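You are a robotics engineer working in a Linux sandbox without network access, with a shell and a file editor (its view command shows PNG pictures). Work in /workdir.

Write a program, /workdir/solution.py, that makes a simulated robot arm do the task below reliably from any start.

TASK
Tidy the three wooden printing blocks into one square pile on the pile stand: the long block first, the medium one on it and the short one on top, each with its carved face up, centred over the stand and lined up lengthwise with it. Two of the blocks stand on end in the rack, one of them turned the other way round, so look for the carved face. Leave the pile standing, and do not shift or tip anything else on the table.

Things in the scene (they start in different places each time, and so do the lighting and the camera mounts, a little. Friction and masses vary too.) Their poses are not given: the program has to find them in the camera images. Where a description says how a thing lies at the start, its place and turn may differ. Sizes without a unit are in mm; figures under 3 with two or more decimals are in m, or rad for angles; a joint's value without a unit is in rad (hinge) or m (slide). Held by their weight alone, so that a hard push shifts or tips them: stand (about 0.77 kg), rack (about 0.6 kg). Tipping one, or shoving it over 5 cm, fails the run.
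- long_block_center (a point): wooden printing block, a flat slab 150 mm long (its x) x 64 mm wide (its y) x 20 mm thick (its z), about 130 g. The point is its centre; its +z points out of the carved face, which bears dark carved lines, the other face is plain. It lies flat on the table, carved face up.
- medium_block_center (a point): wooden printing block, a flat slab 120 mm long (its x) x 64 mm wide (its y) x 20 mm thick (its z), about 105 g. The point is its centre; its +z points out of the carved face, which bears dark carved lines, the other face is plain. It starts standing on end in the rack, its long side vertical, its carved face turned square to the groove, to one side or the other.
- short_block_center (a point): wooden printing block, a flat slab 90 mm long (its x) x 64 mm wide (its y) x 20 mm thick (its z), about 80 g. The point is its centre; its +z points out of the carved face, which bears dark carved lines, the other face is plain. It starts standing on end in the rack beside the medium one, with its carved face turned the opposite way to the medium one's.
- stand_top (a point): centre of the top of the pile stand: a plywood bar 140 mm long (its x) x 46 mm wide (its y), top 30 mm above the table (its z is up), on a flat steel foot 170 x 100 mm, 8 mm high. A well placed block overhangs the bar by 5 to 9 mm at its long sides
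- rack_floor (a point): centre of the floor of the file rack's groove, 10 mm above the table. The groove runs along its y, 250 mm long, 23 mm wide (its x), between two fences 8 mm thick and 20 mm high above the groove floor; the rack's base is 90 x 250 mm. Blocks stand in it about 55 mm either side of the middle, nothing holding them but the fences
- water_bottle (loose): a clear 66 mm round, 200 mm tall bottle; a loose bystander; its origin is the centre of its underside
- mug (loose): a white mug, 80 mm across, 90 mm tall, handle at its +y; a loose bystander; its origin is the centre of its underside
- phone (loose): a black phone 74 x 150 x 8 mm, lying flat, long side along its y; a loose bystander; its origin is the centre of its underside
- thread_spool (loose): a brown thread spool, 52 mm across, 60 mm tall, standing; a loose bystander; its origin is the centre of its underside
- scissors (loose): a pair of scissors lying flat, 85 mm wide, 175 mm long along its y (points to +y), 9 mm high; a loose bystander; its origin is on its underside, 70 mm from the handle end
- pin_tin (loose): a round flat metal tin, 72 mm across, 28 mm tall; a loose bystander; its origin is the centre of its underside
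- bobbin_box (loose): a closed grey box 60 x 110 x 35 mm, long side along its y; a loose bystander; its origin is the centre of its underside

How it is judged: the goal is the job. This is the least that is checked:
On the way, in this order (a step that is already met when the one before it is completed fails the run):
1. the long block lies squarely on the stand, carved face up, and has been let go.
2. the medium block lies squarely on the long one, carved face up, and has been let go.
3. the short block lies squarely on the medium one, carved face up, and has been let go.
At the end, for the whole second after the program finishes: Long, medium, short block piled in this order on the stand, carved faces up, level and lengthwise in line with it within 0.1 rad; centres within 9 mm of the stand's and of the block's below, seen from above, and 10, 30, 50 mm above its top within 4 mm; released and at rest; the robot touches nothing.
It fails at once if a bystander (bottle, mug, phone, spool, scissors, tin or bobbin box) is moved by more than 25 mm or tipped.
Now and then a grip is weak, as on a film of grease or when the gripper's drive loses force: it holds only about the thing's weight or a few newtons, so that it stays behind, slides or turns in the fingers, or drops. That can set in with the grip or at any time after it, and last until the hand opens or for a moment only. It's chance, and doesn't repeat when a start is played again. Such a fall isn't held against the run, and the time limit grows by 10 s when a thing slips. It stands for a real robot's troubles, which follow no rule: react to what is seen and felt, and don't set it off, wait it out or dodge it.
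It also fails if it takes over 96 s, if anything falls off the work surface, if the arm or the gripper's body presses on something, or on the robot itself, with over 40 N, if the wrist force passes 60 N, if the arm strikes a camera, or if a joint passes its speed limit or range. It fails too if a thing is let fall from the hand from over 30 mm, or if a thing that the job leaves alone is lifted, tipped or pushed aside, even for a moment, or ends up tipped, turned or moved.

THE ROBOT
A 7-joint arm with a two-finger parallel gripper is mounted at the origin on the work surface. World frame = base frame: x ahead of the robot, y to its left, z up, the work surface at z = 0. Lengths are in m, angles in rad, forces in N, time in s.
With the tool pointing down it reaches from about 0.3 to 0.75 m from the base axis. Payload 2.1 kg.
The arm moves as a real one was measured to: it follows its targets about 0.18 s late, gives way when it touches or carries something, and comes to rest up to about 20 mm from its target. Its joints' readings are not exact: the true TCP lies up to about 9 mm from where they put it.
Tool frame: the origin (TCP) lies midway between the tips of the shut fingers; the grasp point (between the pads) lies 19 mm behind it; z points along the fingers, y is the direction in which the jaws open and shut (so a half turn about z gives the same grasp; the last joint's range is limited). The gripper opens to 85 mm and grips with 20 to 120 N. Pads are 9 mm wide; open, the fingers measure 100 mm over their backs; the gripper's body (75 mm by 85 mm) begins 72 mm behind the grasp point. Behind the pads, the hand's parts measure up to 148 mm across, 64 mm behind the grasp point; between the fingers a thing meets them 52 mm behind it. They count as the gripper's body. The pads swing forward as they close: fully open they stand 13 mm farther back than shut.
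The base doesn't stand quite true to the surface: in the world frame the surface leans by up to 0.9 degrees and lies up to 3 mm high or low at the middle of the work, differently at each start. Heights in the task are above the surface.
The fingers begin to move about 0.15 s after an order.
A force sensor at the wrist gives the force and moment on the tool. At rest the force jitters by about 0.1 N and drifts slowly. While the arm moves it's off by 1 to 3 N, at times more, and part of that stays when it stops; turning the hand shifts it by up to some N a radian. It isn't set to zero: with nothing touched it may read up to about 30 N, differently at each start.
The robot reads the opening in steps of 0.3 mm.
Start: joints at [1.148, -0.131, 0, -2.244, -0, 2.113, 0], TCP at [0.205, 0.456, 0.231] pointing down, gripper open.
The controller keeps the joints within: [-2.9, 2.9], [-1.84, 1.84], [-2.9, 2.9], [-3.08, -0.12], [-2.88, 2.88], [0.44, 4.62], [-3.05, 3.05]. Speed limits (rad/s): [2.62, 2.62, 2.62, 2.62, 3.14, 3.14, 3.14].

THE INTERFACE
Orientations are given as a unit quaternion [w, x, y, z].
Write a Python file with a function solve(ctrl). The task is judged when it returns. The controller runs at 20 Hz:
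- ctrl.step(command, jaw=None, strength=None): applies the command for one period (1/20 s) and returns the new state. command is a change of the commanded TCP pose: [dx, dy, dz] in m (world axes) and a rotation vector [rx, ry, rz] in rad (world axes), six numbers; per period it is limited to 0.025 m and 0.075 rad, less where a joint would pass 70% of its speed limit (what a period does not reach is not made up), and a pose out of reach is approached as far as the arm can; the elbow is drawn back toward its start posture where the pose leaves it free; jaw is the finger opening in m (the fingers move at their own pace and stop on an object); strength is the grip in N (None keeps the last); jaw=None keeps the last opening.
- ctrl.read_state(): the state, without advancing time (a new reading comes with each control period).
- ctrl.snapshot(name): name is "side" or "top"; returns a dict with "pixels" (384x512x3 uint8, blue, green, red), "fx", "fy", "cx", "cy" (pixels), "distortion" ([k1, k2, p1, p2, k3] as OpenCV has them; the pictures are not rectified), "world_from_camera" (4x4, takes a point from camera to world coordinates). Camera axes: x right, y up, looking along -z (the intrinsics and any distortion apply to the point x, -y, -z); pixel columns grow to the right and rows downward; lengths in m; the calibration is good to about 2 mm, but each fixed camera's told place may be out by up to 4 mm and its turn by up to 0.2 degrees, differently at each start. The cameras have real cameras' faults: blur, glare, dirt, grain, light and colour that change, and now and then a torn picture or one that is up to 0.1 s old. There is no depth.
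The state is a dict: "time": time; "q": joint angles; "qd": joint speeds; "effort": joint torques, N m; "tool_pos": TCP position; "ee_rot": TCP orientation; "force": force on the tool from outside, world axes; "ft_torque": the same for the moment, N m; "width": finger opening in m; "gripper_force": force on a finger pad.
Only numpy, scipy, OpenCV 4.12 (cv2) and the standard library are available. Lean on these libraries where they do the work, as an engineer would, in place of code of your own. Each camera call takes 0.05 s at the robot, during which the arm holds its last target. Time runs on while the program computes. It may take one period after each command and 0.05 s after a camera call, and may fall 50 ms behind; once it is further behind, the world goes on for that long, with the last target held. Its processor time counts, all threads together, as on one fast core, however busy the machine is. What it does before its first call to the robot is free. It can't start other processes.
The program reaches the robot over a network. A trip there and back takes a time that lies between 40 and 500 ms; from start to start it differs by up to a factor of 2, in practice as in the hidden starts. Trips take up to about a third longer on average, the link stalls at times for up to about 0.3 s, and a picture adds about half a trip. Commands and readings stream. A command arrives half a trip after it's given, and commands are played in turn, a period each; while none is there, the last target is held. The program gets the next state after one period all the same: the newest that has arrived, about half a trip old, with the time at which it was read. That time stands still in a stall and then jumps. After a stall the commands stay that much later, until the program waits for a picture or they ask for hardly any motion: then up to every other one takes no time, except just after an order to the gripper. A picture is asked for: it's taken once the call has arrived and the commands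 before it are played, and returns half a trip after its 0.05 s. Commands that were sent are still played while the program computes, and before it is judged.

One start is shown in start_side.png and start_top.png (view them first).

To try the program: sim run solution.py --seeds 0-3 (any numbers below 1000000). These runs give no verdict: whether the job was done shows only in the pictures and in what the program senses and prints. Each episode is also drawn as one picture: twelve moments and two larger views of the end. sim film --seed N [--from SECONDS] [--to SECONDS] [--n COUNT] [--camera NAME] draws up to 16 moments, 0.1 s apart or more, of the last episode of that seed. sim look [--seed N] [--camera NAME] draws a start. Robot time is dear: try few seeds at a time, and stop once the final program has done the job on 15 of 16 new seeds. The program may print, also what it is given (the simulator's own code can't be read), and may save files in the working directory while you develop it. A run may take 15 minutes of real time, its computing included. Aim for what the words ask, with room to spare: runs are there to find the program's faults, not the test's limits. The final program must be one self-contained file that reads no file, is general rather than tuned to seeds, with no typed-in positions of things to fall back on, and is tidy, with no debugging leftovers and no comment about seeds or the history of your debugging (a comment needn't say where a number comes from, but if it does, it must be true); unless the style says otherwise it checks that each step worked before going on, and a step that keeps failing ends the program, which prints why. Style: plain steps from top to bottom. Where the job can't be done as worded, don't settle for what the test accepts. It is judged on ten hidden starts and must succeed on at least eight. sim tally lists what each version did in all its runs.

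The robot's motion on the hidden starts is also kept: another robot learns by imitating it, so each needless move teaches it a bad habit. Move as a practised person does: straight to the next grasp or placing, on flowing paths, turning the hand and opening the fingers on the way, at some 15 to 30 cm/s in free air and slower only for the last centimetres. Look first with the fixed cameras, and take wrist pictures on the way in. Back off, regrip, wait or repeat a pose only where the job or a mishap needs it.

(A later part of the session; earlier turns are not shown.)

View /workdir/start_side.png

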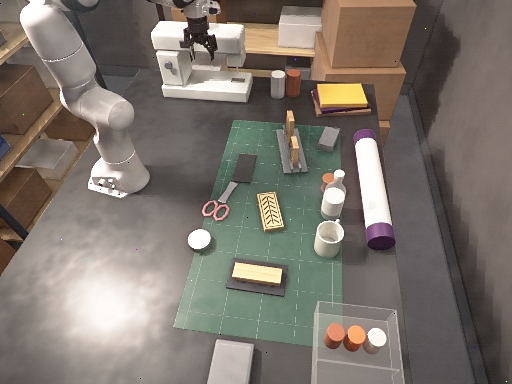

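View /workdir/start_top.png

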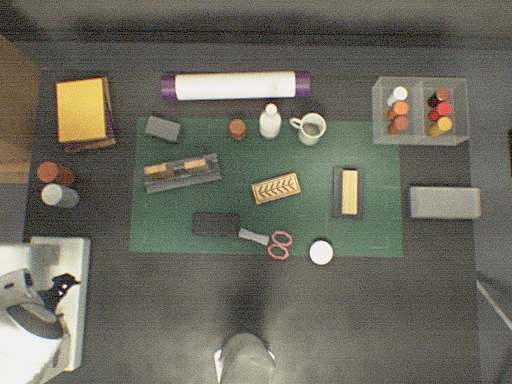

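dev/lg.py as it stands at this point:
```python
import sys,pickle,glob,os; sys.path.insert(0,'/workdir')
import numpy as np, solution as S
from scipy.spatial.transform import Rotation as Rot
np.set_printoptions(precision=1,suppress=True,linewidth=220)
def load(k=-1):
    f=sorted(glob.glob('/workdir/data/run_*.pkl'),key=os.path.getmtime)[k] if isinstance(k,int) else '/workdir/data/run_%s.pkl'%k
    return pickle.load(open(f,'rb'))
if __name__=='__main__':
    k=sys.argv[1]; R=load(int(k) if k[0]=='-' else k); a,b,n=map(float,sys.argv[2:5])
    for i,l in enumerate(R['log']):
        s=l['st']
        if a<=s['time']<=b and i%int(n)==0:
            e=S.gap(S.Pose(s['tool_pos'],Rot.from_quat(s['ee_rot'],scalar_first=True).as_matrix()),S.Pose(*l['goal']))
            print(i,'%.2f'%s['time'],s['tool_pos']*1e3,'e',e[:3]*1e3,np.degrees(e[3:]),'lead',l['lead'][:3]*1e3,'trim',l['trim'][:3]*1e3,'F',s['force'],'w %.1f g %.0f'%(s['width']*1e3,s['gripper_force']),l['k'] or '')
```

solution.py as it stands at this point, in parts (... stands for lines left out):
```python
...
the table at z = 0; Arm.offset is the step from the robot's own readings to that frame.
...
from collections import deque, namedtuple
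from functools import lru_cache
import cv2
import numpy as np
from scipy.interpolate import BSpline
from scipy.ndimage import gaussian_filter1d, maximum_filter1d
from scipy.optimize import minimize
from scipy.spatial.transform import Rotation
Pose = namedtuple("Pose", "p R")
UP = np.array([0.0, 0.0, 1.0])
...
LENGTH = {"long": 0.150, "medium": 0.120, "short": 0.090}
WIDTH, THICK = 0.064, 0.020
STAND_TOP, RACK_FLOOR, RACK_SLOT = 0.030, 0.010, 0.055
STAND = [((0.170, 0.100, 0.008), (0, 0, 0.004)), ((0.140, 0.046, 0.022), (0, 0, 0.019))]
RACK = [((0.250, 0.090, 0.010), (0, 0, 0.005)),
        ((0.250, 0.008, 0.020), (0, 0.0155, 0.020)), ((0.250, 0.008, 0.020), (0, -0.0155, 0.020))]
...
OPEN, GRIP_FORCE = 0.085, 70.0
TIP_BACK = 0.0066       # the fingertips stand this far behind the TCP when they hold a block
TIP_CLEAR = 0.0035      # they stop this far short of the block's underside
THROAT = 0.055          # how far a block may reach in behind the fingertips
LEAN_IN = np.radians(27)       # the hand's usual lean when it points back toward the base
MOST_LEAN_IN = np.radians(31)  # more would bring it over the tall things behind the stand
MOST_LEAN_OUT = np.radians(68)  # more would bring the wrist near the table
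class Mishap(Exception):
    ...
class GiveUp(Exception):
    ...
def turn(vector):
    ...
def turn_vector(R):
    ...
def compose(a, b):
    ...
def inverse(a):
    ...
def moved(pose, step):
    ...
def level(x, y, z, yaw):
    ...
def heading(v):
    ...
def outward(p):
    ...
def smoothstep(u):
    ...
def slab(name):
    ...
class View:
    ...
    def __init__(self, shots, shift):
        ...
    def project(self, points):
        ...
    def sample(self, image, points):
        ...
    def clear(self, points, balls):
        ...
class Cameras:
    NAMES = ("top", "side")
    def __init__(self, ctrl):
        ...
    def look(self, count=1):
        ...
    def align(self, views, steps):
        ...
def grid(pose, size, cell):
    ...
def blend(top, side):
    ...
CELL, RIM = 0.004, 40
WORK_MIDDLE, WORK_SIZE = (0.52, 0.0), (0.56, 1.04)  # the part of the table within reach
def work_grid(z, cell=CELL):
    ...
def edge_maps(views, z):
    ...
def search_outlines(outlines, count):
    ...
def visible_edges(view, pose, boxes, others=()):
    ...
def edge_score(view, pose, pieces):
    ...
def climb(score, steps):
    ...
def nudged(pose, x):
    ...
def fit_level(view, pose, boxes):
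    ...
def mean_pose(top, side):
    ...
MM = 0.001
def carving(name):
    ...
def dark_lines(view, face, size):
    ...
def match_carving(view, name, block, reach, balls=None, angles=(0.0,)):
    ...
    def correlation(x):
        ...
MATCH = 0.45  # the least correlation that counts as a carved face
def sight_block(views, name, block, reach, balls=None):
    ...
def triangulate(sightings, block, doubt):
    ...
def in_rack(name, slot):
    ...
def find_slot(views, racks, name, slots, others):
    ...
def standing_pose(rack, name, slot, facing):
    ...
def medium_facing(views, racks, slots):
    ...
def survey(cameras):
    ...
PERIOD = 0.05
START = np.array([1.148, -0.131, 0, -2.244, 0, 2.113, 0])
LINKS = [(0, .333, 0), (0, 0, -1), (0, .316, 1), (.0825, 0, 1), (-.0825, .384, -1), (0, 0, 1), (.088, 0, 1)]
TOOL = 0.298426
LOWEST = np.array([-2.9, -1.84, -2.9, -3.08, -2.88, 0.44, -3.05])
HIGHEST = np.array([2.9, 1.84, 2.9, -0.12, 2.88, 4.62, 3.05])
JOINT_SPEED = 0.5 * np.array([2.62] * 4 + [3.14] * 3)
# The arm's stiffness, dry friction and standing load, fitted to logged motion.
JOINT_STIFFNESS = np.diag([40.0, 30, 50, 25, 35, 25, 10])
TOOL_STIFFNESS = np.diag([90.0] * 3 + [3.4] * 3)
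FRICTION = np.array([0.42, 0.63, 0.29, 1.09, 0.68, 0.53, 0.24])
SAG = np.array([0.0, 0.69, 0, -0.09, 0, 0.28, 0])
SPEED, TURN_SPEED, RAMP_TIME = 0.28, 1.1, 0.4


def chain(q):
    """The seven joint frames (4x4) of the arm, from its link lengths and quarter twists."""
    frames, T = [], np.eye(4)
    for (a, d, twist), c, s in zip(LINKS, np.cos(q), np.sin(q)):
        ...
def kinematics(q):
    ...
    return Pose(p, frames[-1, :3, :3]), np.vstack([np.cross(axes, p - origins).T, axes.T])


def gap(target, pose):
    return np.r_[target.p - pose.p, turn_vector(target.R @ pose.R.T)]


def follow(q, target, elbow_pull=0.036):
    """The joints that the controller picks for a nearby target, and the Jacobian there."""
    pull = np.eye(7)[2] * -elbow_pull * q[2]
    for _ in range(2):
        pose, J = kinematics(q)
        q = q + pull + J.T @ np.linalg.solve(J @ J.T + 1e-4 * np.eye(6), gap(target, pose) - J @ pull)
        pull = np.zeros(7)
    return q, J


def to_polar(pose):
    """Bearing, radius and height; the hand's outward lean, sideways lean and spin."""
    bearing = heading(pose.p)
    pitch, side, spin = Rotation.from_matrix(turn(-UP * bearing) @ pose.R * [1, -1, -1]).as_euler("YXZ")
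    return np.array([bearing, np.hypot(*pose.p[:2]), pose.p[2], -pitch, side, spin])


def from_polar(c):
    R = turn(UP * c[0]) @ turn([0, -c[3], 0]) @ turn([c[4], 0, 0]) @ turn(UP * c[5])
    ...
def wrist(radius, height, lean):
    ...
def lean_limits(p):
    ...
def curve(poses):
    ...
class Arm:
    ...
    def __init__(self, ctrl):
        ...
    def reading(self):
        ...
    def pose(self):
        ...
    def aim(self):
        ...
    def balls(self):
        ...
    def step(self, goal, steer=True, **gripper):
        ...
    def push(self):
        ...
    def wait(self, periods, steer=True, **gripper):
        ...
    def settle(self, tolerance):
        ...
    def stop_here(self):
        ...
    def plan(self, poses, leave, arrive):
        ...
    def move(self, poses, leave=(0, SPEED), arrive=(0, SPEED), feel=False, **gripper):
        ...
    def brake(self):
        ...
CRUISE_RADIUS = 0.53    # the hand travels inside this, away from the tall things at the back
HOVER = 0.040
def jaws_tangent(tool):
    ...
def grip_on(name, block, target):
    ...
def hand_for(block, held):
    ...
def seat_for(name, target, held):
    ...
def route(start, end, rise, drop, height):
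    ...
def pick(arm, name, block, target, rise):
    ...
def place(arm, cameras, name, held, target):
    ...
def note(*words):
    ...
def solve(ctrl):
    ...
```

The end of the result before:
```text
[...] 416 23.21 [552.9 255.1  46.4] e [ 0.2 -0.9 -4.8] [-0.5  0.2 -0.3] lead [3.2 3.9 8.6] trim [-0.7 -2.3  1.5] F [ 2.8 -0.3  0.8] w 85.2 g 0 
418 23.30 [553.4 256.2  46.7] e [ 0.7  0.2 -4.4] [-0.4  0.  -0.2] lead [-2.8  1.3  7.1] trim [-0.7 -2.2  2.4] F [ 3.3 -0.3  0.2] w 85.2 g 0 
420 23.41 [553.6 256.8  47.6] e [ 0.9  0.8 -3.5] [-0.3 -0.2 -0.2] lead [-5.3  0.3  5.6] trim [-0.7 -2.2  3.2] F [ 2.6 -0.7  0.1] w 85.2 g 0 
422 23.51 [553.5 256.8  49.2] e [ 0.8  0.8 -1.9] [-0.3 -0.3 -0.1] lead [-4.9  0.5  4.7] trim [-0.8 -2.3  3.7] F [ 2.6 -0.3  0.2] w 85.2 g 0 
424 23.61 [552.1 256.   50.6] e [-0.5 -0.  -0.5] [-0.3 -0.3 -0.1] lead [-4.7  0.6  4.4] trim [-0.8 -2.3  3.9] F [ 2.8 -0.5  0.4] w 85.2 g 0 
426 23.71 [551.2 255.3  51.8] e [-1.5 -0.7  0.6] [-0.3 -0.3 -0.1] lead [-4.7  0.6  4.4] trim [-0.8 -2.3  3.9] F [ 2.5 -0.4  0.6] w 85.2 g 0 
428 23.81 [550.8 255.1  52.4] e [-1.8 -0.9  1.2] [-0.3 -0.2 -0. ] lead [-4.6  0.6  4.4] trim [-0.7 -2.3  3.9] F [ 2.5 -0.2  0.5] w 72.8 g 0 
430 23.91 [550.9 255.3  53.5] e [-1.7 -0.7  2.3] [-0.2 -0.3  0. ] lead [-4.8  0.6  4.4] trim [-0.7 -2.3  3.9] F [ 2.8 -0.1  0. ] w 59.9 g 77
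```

```bash
cd /workdir/dev; cat > fit.py <<'E'
from lg import *
from scipy.optimize import least_squares
from multiprocessing import Pool
np.set_printoptions(precision=3)
KQ=np.array([40,30,50,25,35,25,10.]);DQ=np.array([4,6,5,5,3,2,1.]); VM=np.array([2.62]*4+[3.14]*3)
def parts(q):
    F=S.chain(q); z,o=F[:,:3,2],F[:,:3,3]; p=o[-1]+S.TOOL*z[-1]
    J=np.vstack([np.cross(z,p-o).T,z.T]); Ms=[]
    for pt,n in((o[3],3),(o[4],4),(o[6]+.15*z[6],7)):
        A=np.cross(z,pt-o).T*(np.arange(7)<n); Ms.append(A.T@A)
    return J,Ms
def mats(q,x):
    J,Ms=parts(q); kx,kr,dx,dr=x[28:32]
    K=np.diag(KQ*x[14:21])+J.T@(np.r_[[kx*100]*3,[kr*5]*3][:,None]*J); D=np.diag(DQ*x[21:28])+J.T@(np.r_[[dx*20]*3,[dr]*3][:,None]*J)
    M=sum(m*A for m,A in zip(x[32:35],Ms))+np.diag([x[35]]*4+[x[36]]*3)
    return J,K,D,M
def advance(q,v,c,x,K,D,M,h,ext,fr=1):
    A=M/h+D+h*K; b=M@v/h+K@(c-q)+x[7:14]+ext; v=v.tolist(); Al=A.tolist(); b=b.tolist(); F=(np.abs(x[:7])*fr).tolist()
    for it in range(5):
        for j in range(7):
            a=Al[j]; r=b[j]-(a[0]*v[0]+a[1]*v[1]+a[2]*v[2]+a[3]*v[3]+a[4]*v[4]+a[5]*v[5]+a[6]*v[6])+a[j]*v[j]
            v[j]=(r-F[j] if r>F[j] else r+F[j] if r<-F[j] else 0)/a[j]
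    v=np.array(v); return q+h*v,v
def prep(R):
    L=R['log']; T=np.array([l['st']['time'] for l in L]); Q=np.array([l['st']['q'] for l in L])
    cuts=sorted({0,len(L)}|{s[2] for s in R['snaps']}); tc=T.copy()
    for a,b in zip(cuts,cuts[1:]):
        n=np.arange(b-a)*.05; tc[a:b]=n+np.median(T[a:b]-n)
    q=S.START.copy(); C=[]
    for l,t in zip(L,tc):
        p,J=S.kinematics(q); d=l['d']; qn=S.follow(q,S.Pose(p.p+d[:3],S.turn(d[3:])@p.R))[0]
        n=np.linalg.svd(J)[2][-1]; qm=np.array([np.interp(t+.23,T,Q[:,j]) for j in range(7)])
        qn=S.follow(qn+n*(n@(qm-qn))*.1,S.kinematics(qn)[0],0)[0]; q=qn; C.append(q)
    Fz=np.array([l['st']['force'] for l in L]); ok=np.linalg.norm(Fz-np.median(Fz,0),axis=1)<3.2
    ok=np.convolve(~ok,np.ones(9),'same')==0
    return T,Q,tc,np.array(C),np.array([l['load'] for l in L]),ok
def simul(x,d):
    T,Q,tc,C,load,ok=d; h=.0125; ts=np.arange(T[0],T[-1]+h,h)
    tt=np.c_[tc-.0499,tc].ravel(); CC=np.stack([np.vstack([C[:1],C[:-1]]),C],1).reshape(-1,7); tt=np.maximum.accumulate(tt)
    Cd=np.stack([np.interp(ts-x[37]*.1,tt,CC[:,j]) for j in range(7)],1); ld=np.interp(ts,tc,load); okk=np.interp(ts,T,ok)
    q=Q[0].copy(); v=np.zeros(7); out=[]
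    for i,t in enumerate(ts):
        if i%4==0: J,K,D,M=mats(q,x)
        if okk[i]<.5: q=np.array([np.interp(t,T,Q[:,j]) for j in range(7)]); v*=0
        else: q,v=advance(q,v,Cd[i],x,K,D,M,h,-J[2]*ld[i])
        out.append(q)
    out=np.array(out); return np.stack([np.interp(T,ts+h,out[:,j]) for j in range(7)],1)
x0=np.r_[S.FRICTION,S.SAG,np.ones(14),1,1,.5,.5,4,4,2,.3,.1,1.]
def res(x):
    r=[]
    for d,Js in zip(DD,JS):
        e=np.einsum('nij,nj->ni',Js,simul(x,d)-d[1])*np.r_[[1e3]*3,[200]*3]; r.append(e[d[5]].ravel())
    return np.concatenate(r+[(x-x0)/np.maximum(abs(x0),.3)*6])
if __name__=='__main__':
    DD=[prep(load(int(k))) for k in sys.argv[1:]]; JS=[np.array([S.kinematics(q)[1] for q in d[1]]) for d in DD]
    P=Pool(4)
    def jac(x):
        r=P.map(res,[x]+[x+np.eye(len(x))[i]*.01 for i in range(len(x))]); return (np.array(r[1:])-r[0]).T/.01
    print(np.sqrt(np.mean(res(x0)**2)))
    r=least_squares(res,x0,jac=jac,max_nfev=14,loss='soft_l1',f_scale=2); x=r.x
    print(np.sqrt(np.mean(r.fun**2)),'\nF',x[:7],'\nb',x[7:14],'\nK',x[14:21]*KQ,'\nD',x[21:28]*DQ,'\nx',x[28:32]*[100,5,20,1],'M',x[32:37],'delay',x[37]*.1); np.save('../data/plant.npy',x)
E
time OMP_NUM_THREADS=1 python3 fit.py -1
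cat > v2.py <<'E'
from lg import *; import cv2
R=load(-1); sn=R['snaps']; sc=pickle.load(open('../data/scenes.pkl','rb'))[3]; st=S.Pose(*sc[0]); ims=[]
for n,d,i,s in sn[-2:]:
    v=S.View([d],np.zeros(3)); ims.append(v.sample(v.grey,S.grid(S.moved(st,S.UP*.07),(.17,.08),.0002)))
cv2.imwrite('../pics/z.png',np.clip(np.hstack(ims),0,255).astype(np.uint8))
E
python3 v2.py
```

View /workdir/pics/z.png

```text
4.771075457208176
1.9980342552352728 
F [0.618 0.584 0.382 0.702 1.133 0.732 0.316] 
b [ 0.474  1.038  0.018 -0.336 -0.035  0.059  0.032] 
K [62.083 37.161 96.848 12.227 49.304 26.289  8.22 ] 
D [ 7.298  7.284 12.948  2.91   3.958  3.116  0.81 ] 
x [173.475   8.523  11.174   1.007] M [5.514 1.045 1.952 0.169 0.058] delay 0.12078335753451269

real	0m14.944s
user	0m42.943s
sys	0m0.153s
```

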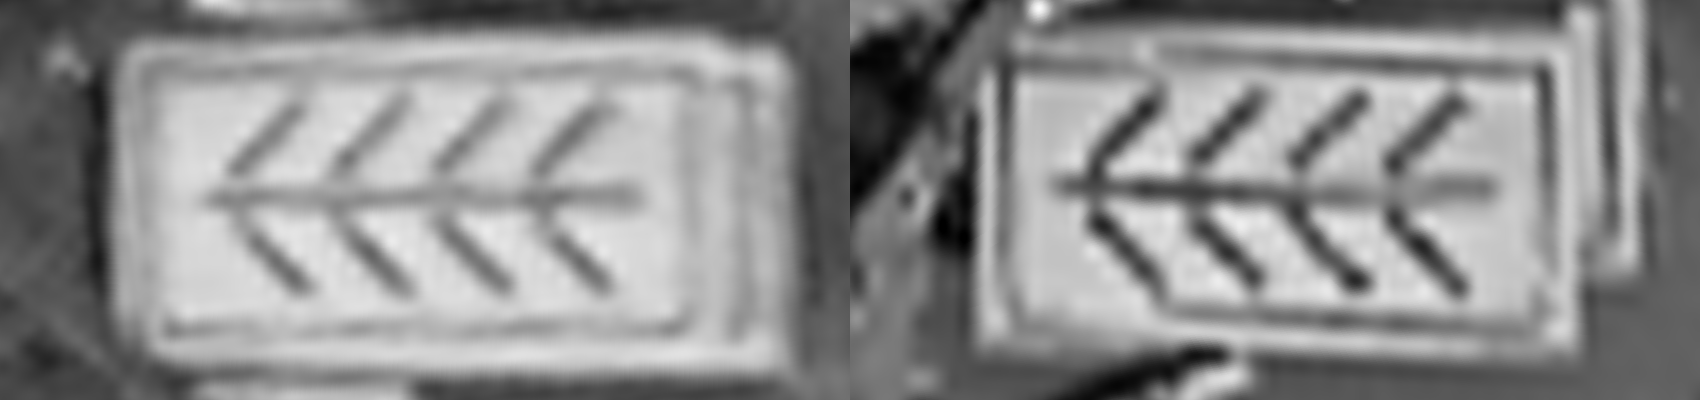

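```bash
cd /workdir/dev; cat > plot.py <<'E'
import numpy as np,cv2
def plot(panels,fn='/workdir/pics/z.png',W=1800,H=220):
    ims=[]
    for title,t,Y in panels:
        im=np.full((H,W,3),255,np.uint8); Y=np.array(Y).reshape(len(t),-1); lo,hi=min(Y.min(),0),Y.max()
        fx=lambda t_:(t_-t[0])/(t[-1]-t[0])*(W-1); fy=lambda y:(hi-y)/(hi-lo)*(H-20)+15
        for s in range(int(t[0])+1,int(t[-1])+1): cv2.line(im,(int(fx(s)),0),(int(fx(s)),H),(225,225,225)); cv2.putText(im,str(s),(int(fx(s)),H-3),0,.35,(0,0,0))
        cv2.line(im,(0,int(fy(0))),(W,int(fy(0))),(150,150,150))
        for y,c in zip(Y.T,[(0,0,255),(0,160,0),(255,0,0),(0,0,0),(200,0,200),(0,160,200),(160,160,0)]):
            cv2.polylines(im,[np.c_[fx(t),fy(y)].round().astype(np.int32)],False,c,1,cv2.LINE_AA)
        cv2.putText(im,'%s [%.3g, %.3g]'%(title,lo,hi),(5,12),0,.5,(0,0,0)); im[-1]=0; ims.append(im)
    cv2.imwrite(fn,np.vstack(ims))
E
cat > v3.py <<'E'
from fit import *; from plot import plot
x=np.load('../data/plant.npy'); d=prep(load(-1)); T,Q,tc,C=d[:4]; Js=np.array([S.kinematics(q)[1] for q in Q]); Qs=simul(x,d)
e=np.einsum('nij,nj->ni',Js,Qs-Q); Cd=np.stack([np.interp(T-.22,tc,C[:,j]) for j in range(7)],1)
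qd=np.array([l['st']['qd'] for l in load(-1)['log']])
plot([('pos res',T,e[:,:3]*1e3),('rot res',T,np.degrees(e[:,3:])),('q res',T,Qs-Q),('qc(-.22)-q',T,Cd-Q),('qd',T,qd)])
E
python3 v3.py
```

View /workdir/pics/z.png

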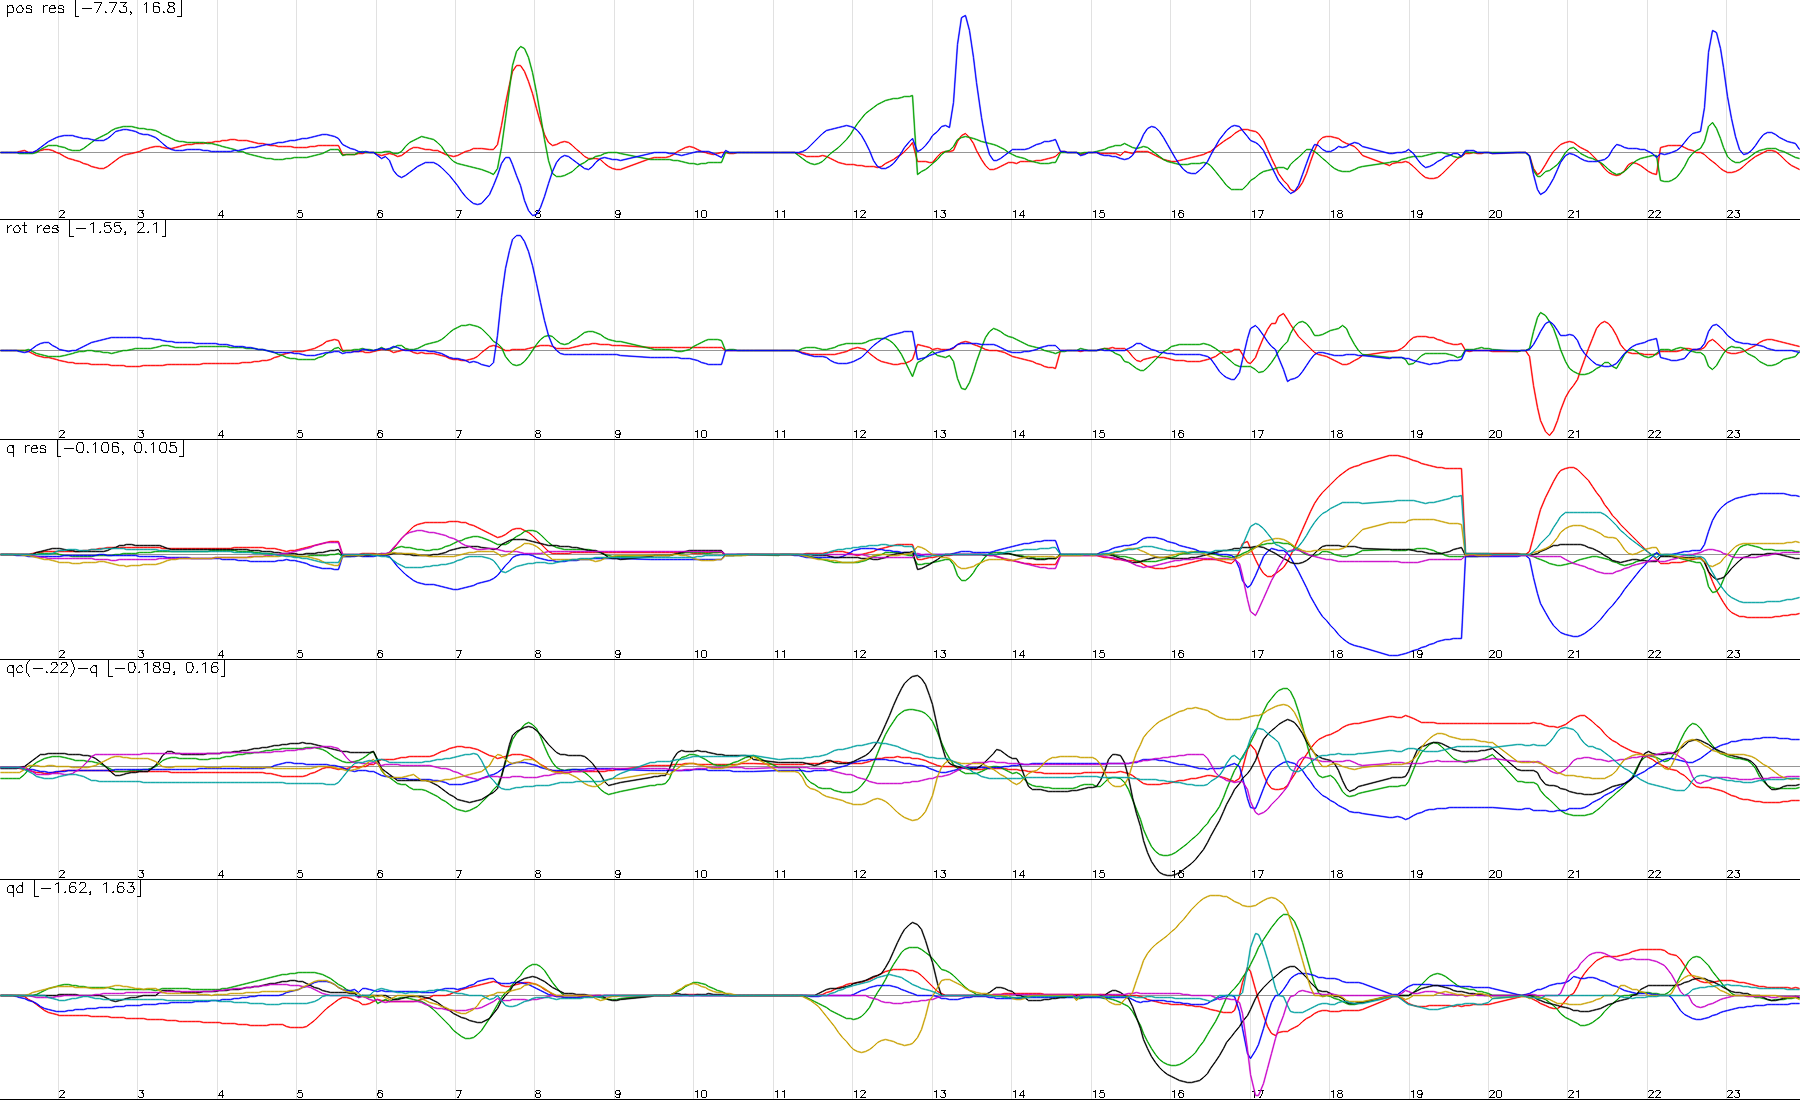

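```bash
cd /workdir/dev; cat > v4.py <<'E'
from lg import *; from plot import plot
np.set_printoptions(precision=3)
A=[];B=[];TT=[]
for k,L in enumerate([[l[2] for l in pickle.load(open('../data/exp1.pkl','rb'))],[l['st'] for l in load(-1)['log']]]):
    for s in L:
        n=np.linalg.svd(S.kinematics(s['q'])[1])[2][-1]; n=n*np.sign(n[2]); A.append(n*(S.START-s['q'])); B.append(n@s['qd']); TT.append(s['time']+21*k)
A=np.array(A);B=np.array(B);TT=np.array(TT)
c=np.linalg.lstsq(A,B,rcond=None)[0]; print(c,np.std(B-A@c),np.std(B))
c3=np.linalg.lstsq(A[:,2:3],B,rcond=None)[0]; print(c3,np.std(B-A[:,2:3]@c3))
Q=np.array([l['st']['q'] for l in load(-1)['log']]);T=np.array([l['st']['time'] for l in load(-1)['log']]);Qm=np.array([l['q'] for l in load(-1)['log']])
plot([('null',TT,np.c_[B,A@c,A[:,2:3]@c3]),('q',T,Q[:,[0,1,2,4,6]]),('model-q',T[4:],Qm[:-4]-Q[4:])],H=330)
E
python3 v4.py
```

View /workdir/pics/z.png

```text
[ 0.035  0.161  0.638 -6.636  1.28   0.387  0.389] 0.06874626230392894 0.1623117234130415
[0.629] 0.12421369124480244
```

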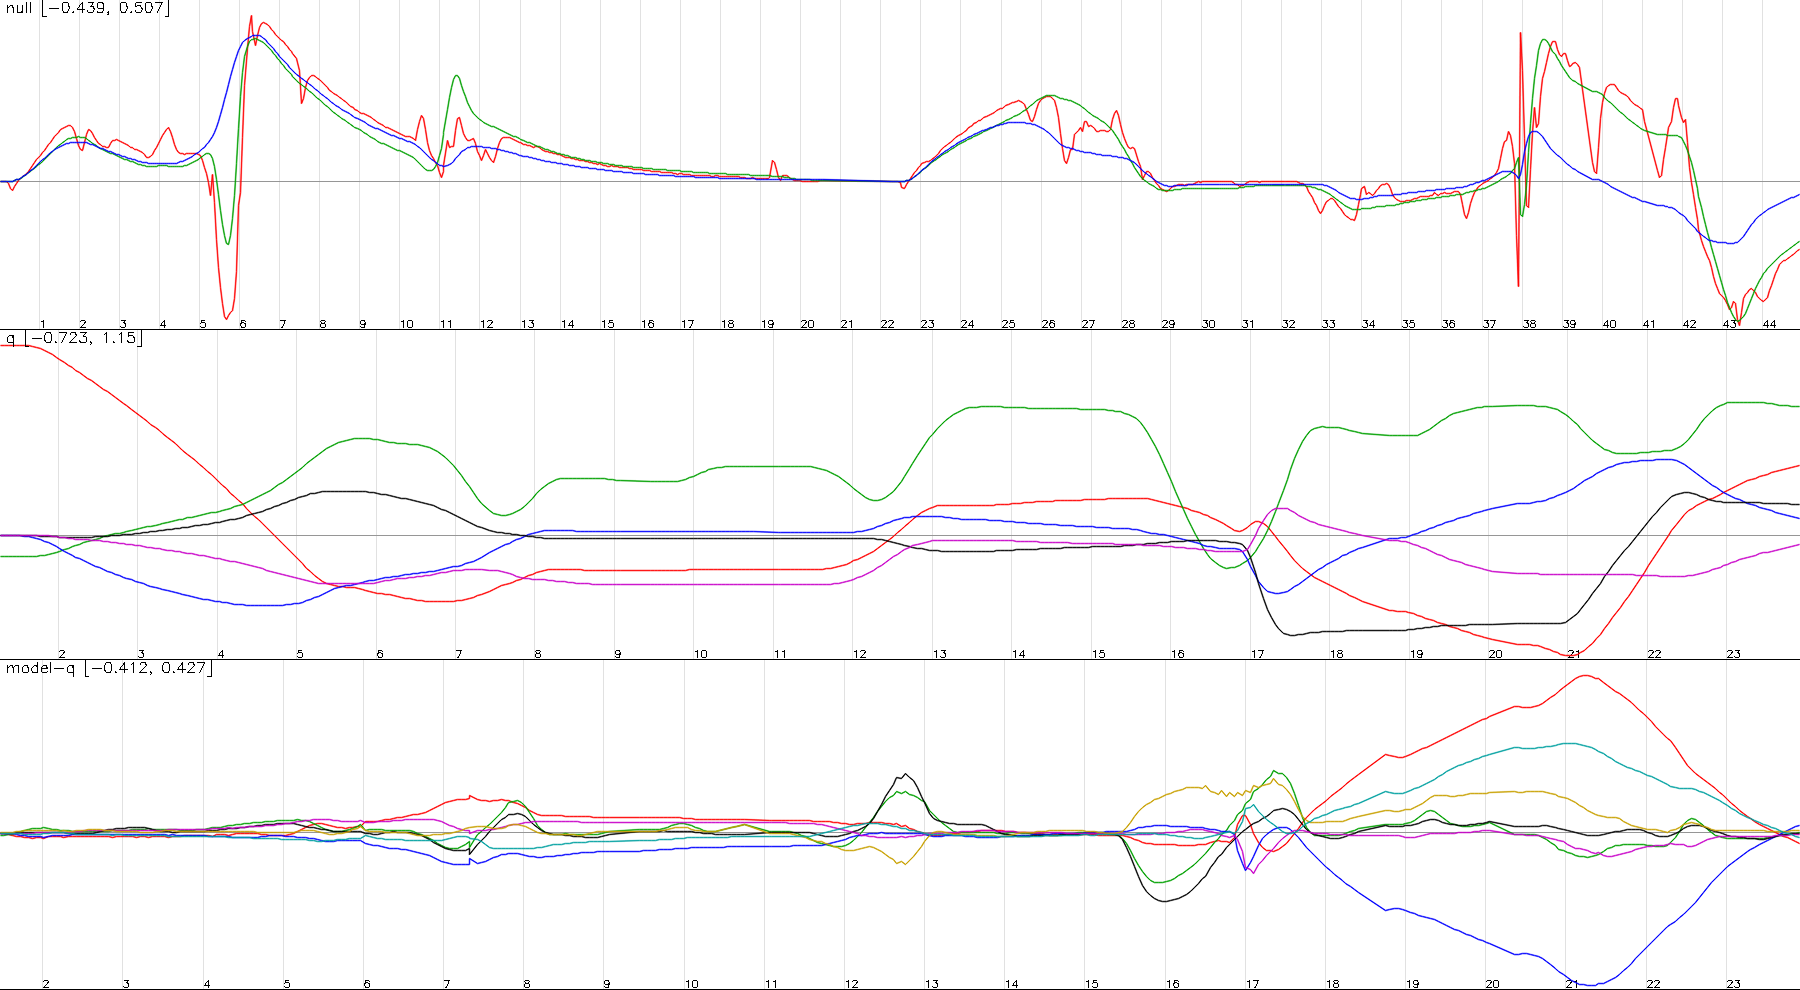

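```bash
cd /workdir/dev; cat >> v4.py <<'E'
from scipy.optimize import least_squares
ok=~(((TT>4.8)&(TT<6.3))|((TT>10.3)&(TT<12.4))|((TT>37.3)&(TT<38.6)))
for cols in([0,1,2,4,5,6],[1,2,4,5,6],[1,2,4,5],[2,4,5],[2,4],[2,5]):
    r=least_squares(lambda c:A[ok][:,cols]@c-B[ok],np.ones(len(cols)),loss='cauchy',f_scale=.01); print(cols,r.x,np.median(abs(r.fun)),np.std(r.fun))
E
python3 v4.py
```

```text
[ 0.035  0.161  0.638 -6.636  1.28   0.387  0.389] 0.06874626230392894 0.1623117234130415
[0.629] 0.12421369124480244
[0, 1, 2, 4, 5, 6] [0.004 0.483 0.766 0.194 0.782 0.184] 0.0077898840033655235 0.03790080015937376
[1, 2, 4, 5, 6] [0.583 0.757 0.12  0.775 0.142] 0.0084209998975689 0.0379111202600998
[1, 2, 4, 5] [0.763 0.736 0.196 0.758] 0.009915624126126468 0.03887149469340089
[2, 4, 5] [0.74  0.333 0.743] 0.010947214873564605 0.04128271744815419
[2, 4] [0.7   0.383] 0.011330617021655174 0.09173254784119081
[2, 5] [0.764 0.757] 0.011790510339228212 0.043008495290926596
```

```bash
cd /workdir; python3 - <<'E'
s=open('solution.py').read()
old=s[s.index('def follow'):s.index('def to_polar')]
s=s.replace(old,'''def follow(q, target, periods=1.0, damping=1e-4):
    """The joints that the controller picks for a nearby target, and the Jacobian there."""
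    pull = ELBOW_PULL * periods * (START - q)
    for _ in range(2):
        pose, J = kinematics(q)
        pull = pull - np.linalg.pinv(J) @ J @ pull
        q = q + pull + J.T @ np.linalg.solve(J @ J.T + damping * np.eye(6), gap(target, pose))
        pull = np.zeros(7)
    return q, J


''')
s=s.replace("SPEED, TURN_SPEED,","ELBOW_PULL = np.array([0, 0.037, 0.037, 0.037, 0.008, 0.038, 0.006])\nSPEED, TURN_SPEED,")
open('solution.py','w').write(s)
s=open('dev/fit.py').read()
s=s.replace("r.append(e[d[5]].ravel())","r.append(e[d[5]&~np.any([(d[0]>a)&(d[0]<b) for a,b in((7.3,8.3),(13.1,13.7),(22.6,23.1))],0)].ravel())").replace("(n@(qm-qn))*.1","(n@(qm-qn))*.03").replace(".3)*6",".3)*10")
open('dev/fit.py','w').write(s)
E
cd dev; OMP_NUM_THREADS=1 python3 fit.py -1; python3 v3.py
```

View /workdir/pics/z.png

```text
4.366470848957903
1.3931373164998244 
F [0.465 0.592 0.33  0.695 0.861 0.654 0.348] 
b [ 0.262  1.002  0.257 -0.291  0.011  0.07   0.008] 
K [39.385 33.888 58.946 14.484 40.363 25.306 10.07 ] 
D [5.715 6.801 7.587 3.243 3.074 3.234 0.92 ] 
x [156.519   7.974   9.972   0.855] M [4.071 1.631 1.574 0.227 0.062] delay 0.11645352169371875
```

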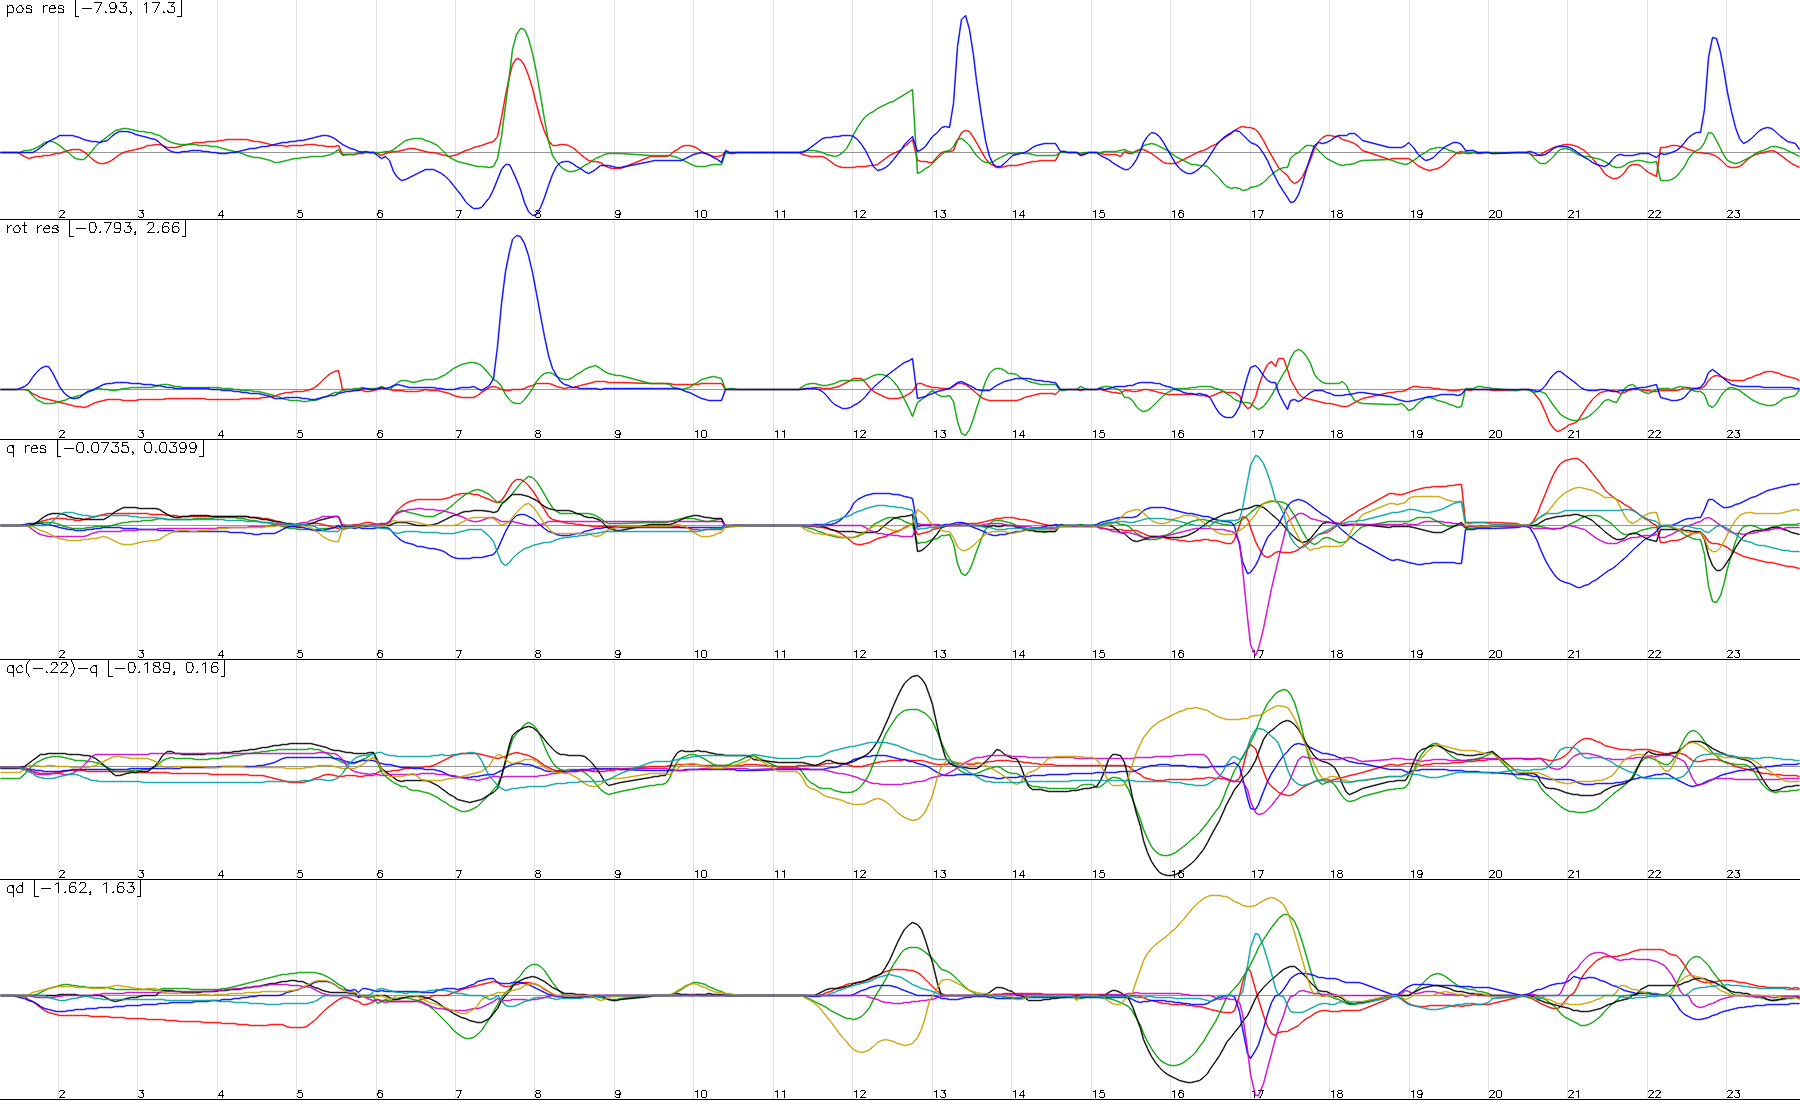

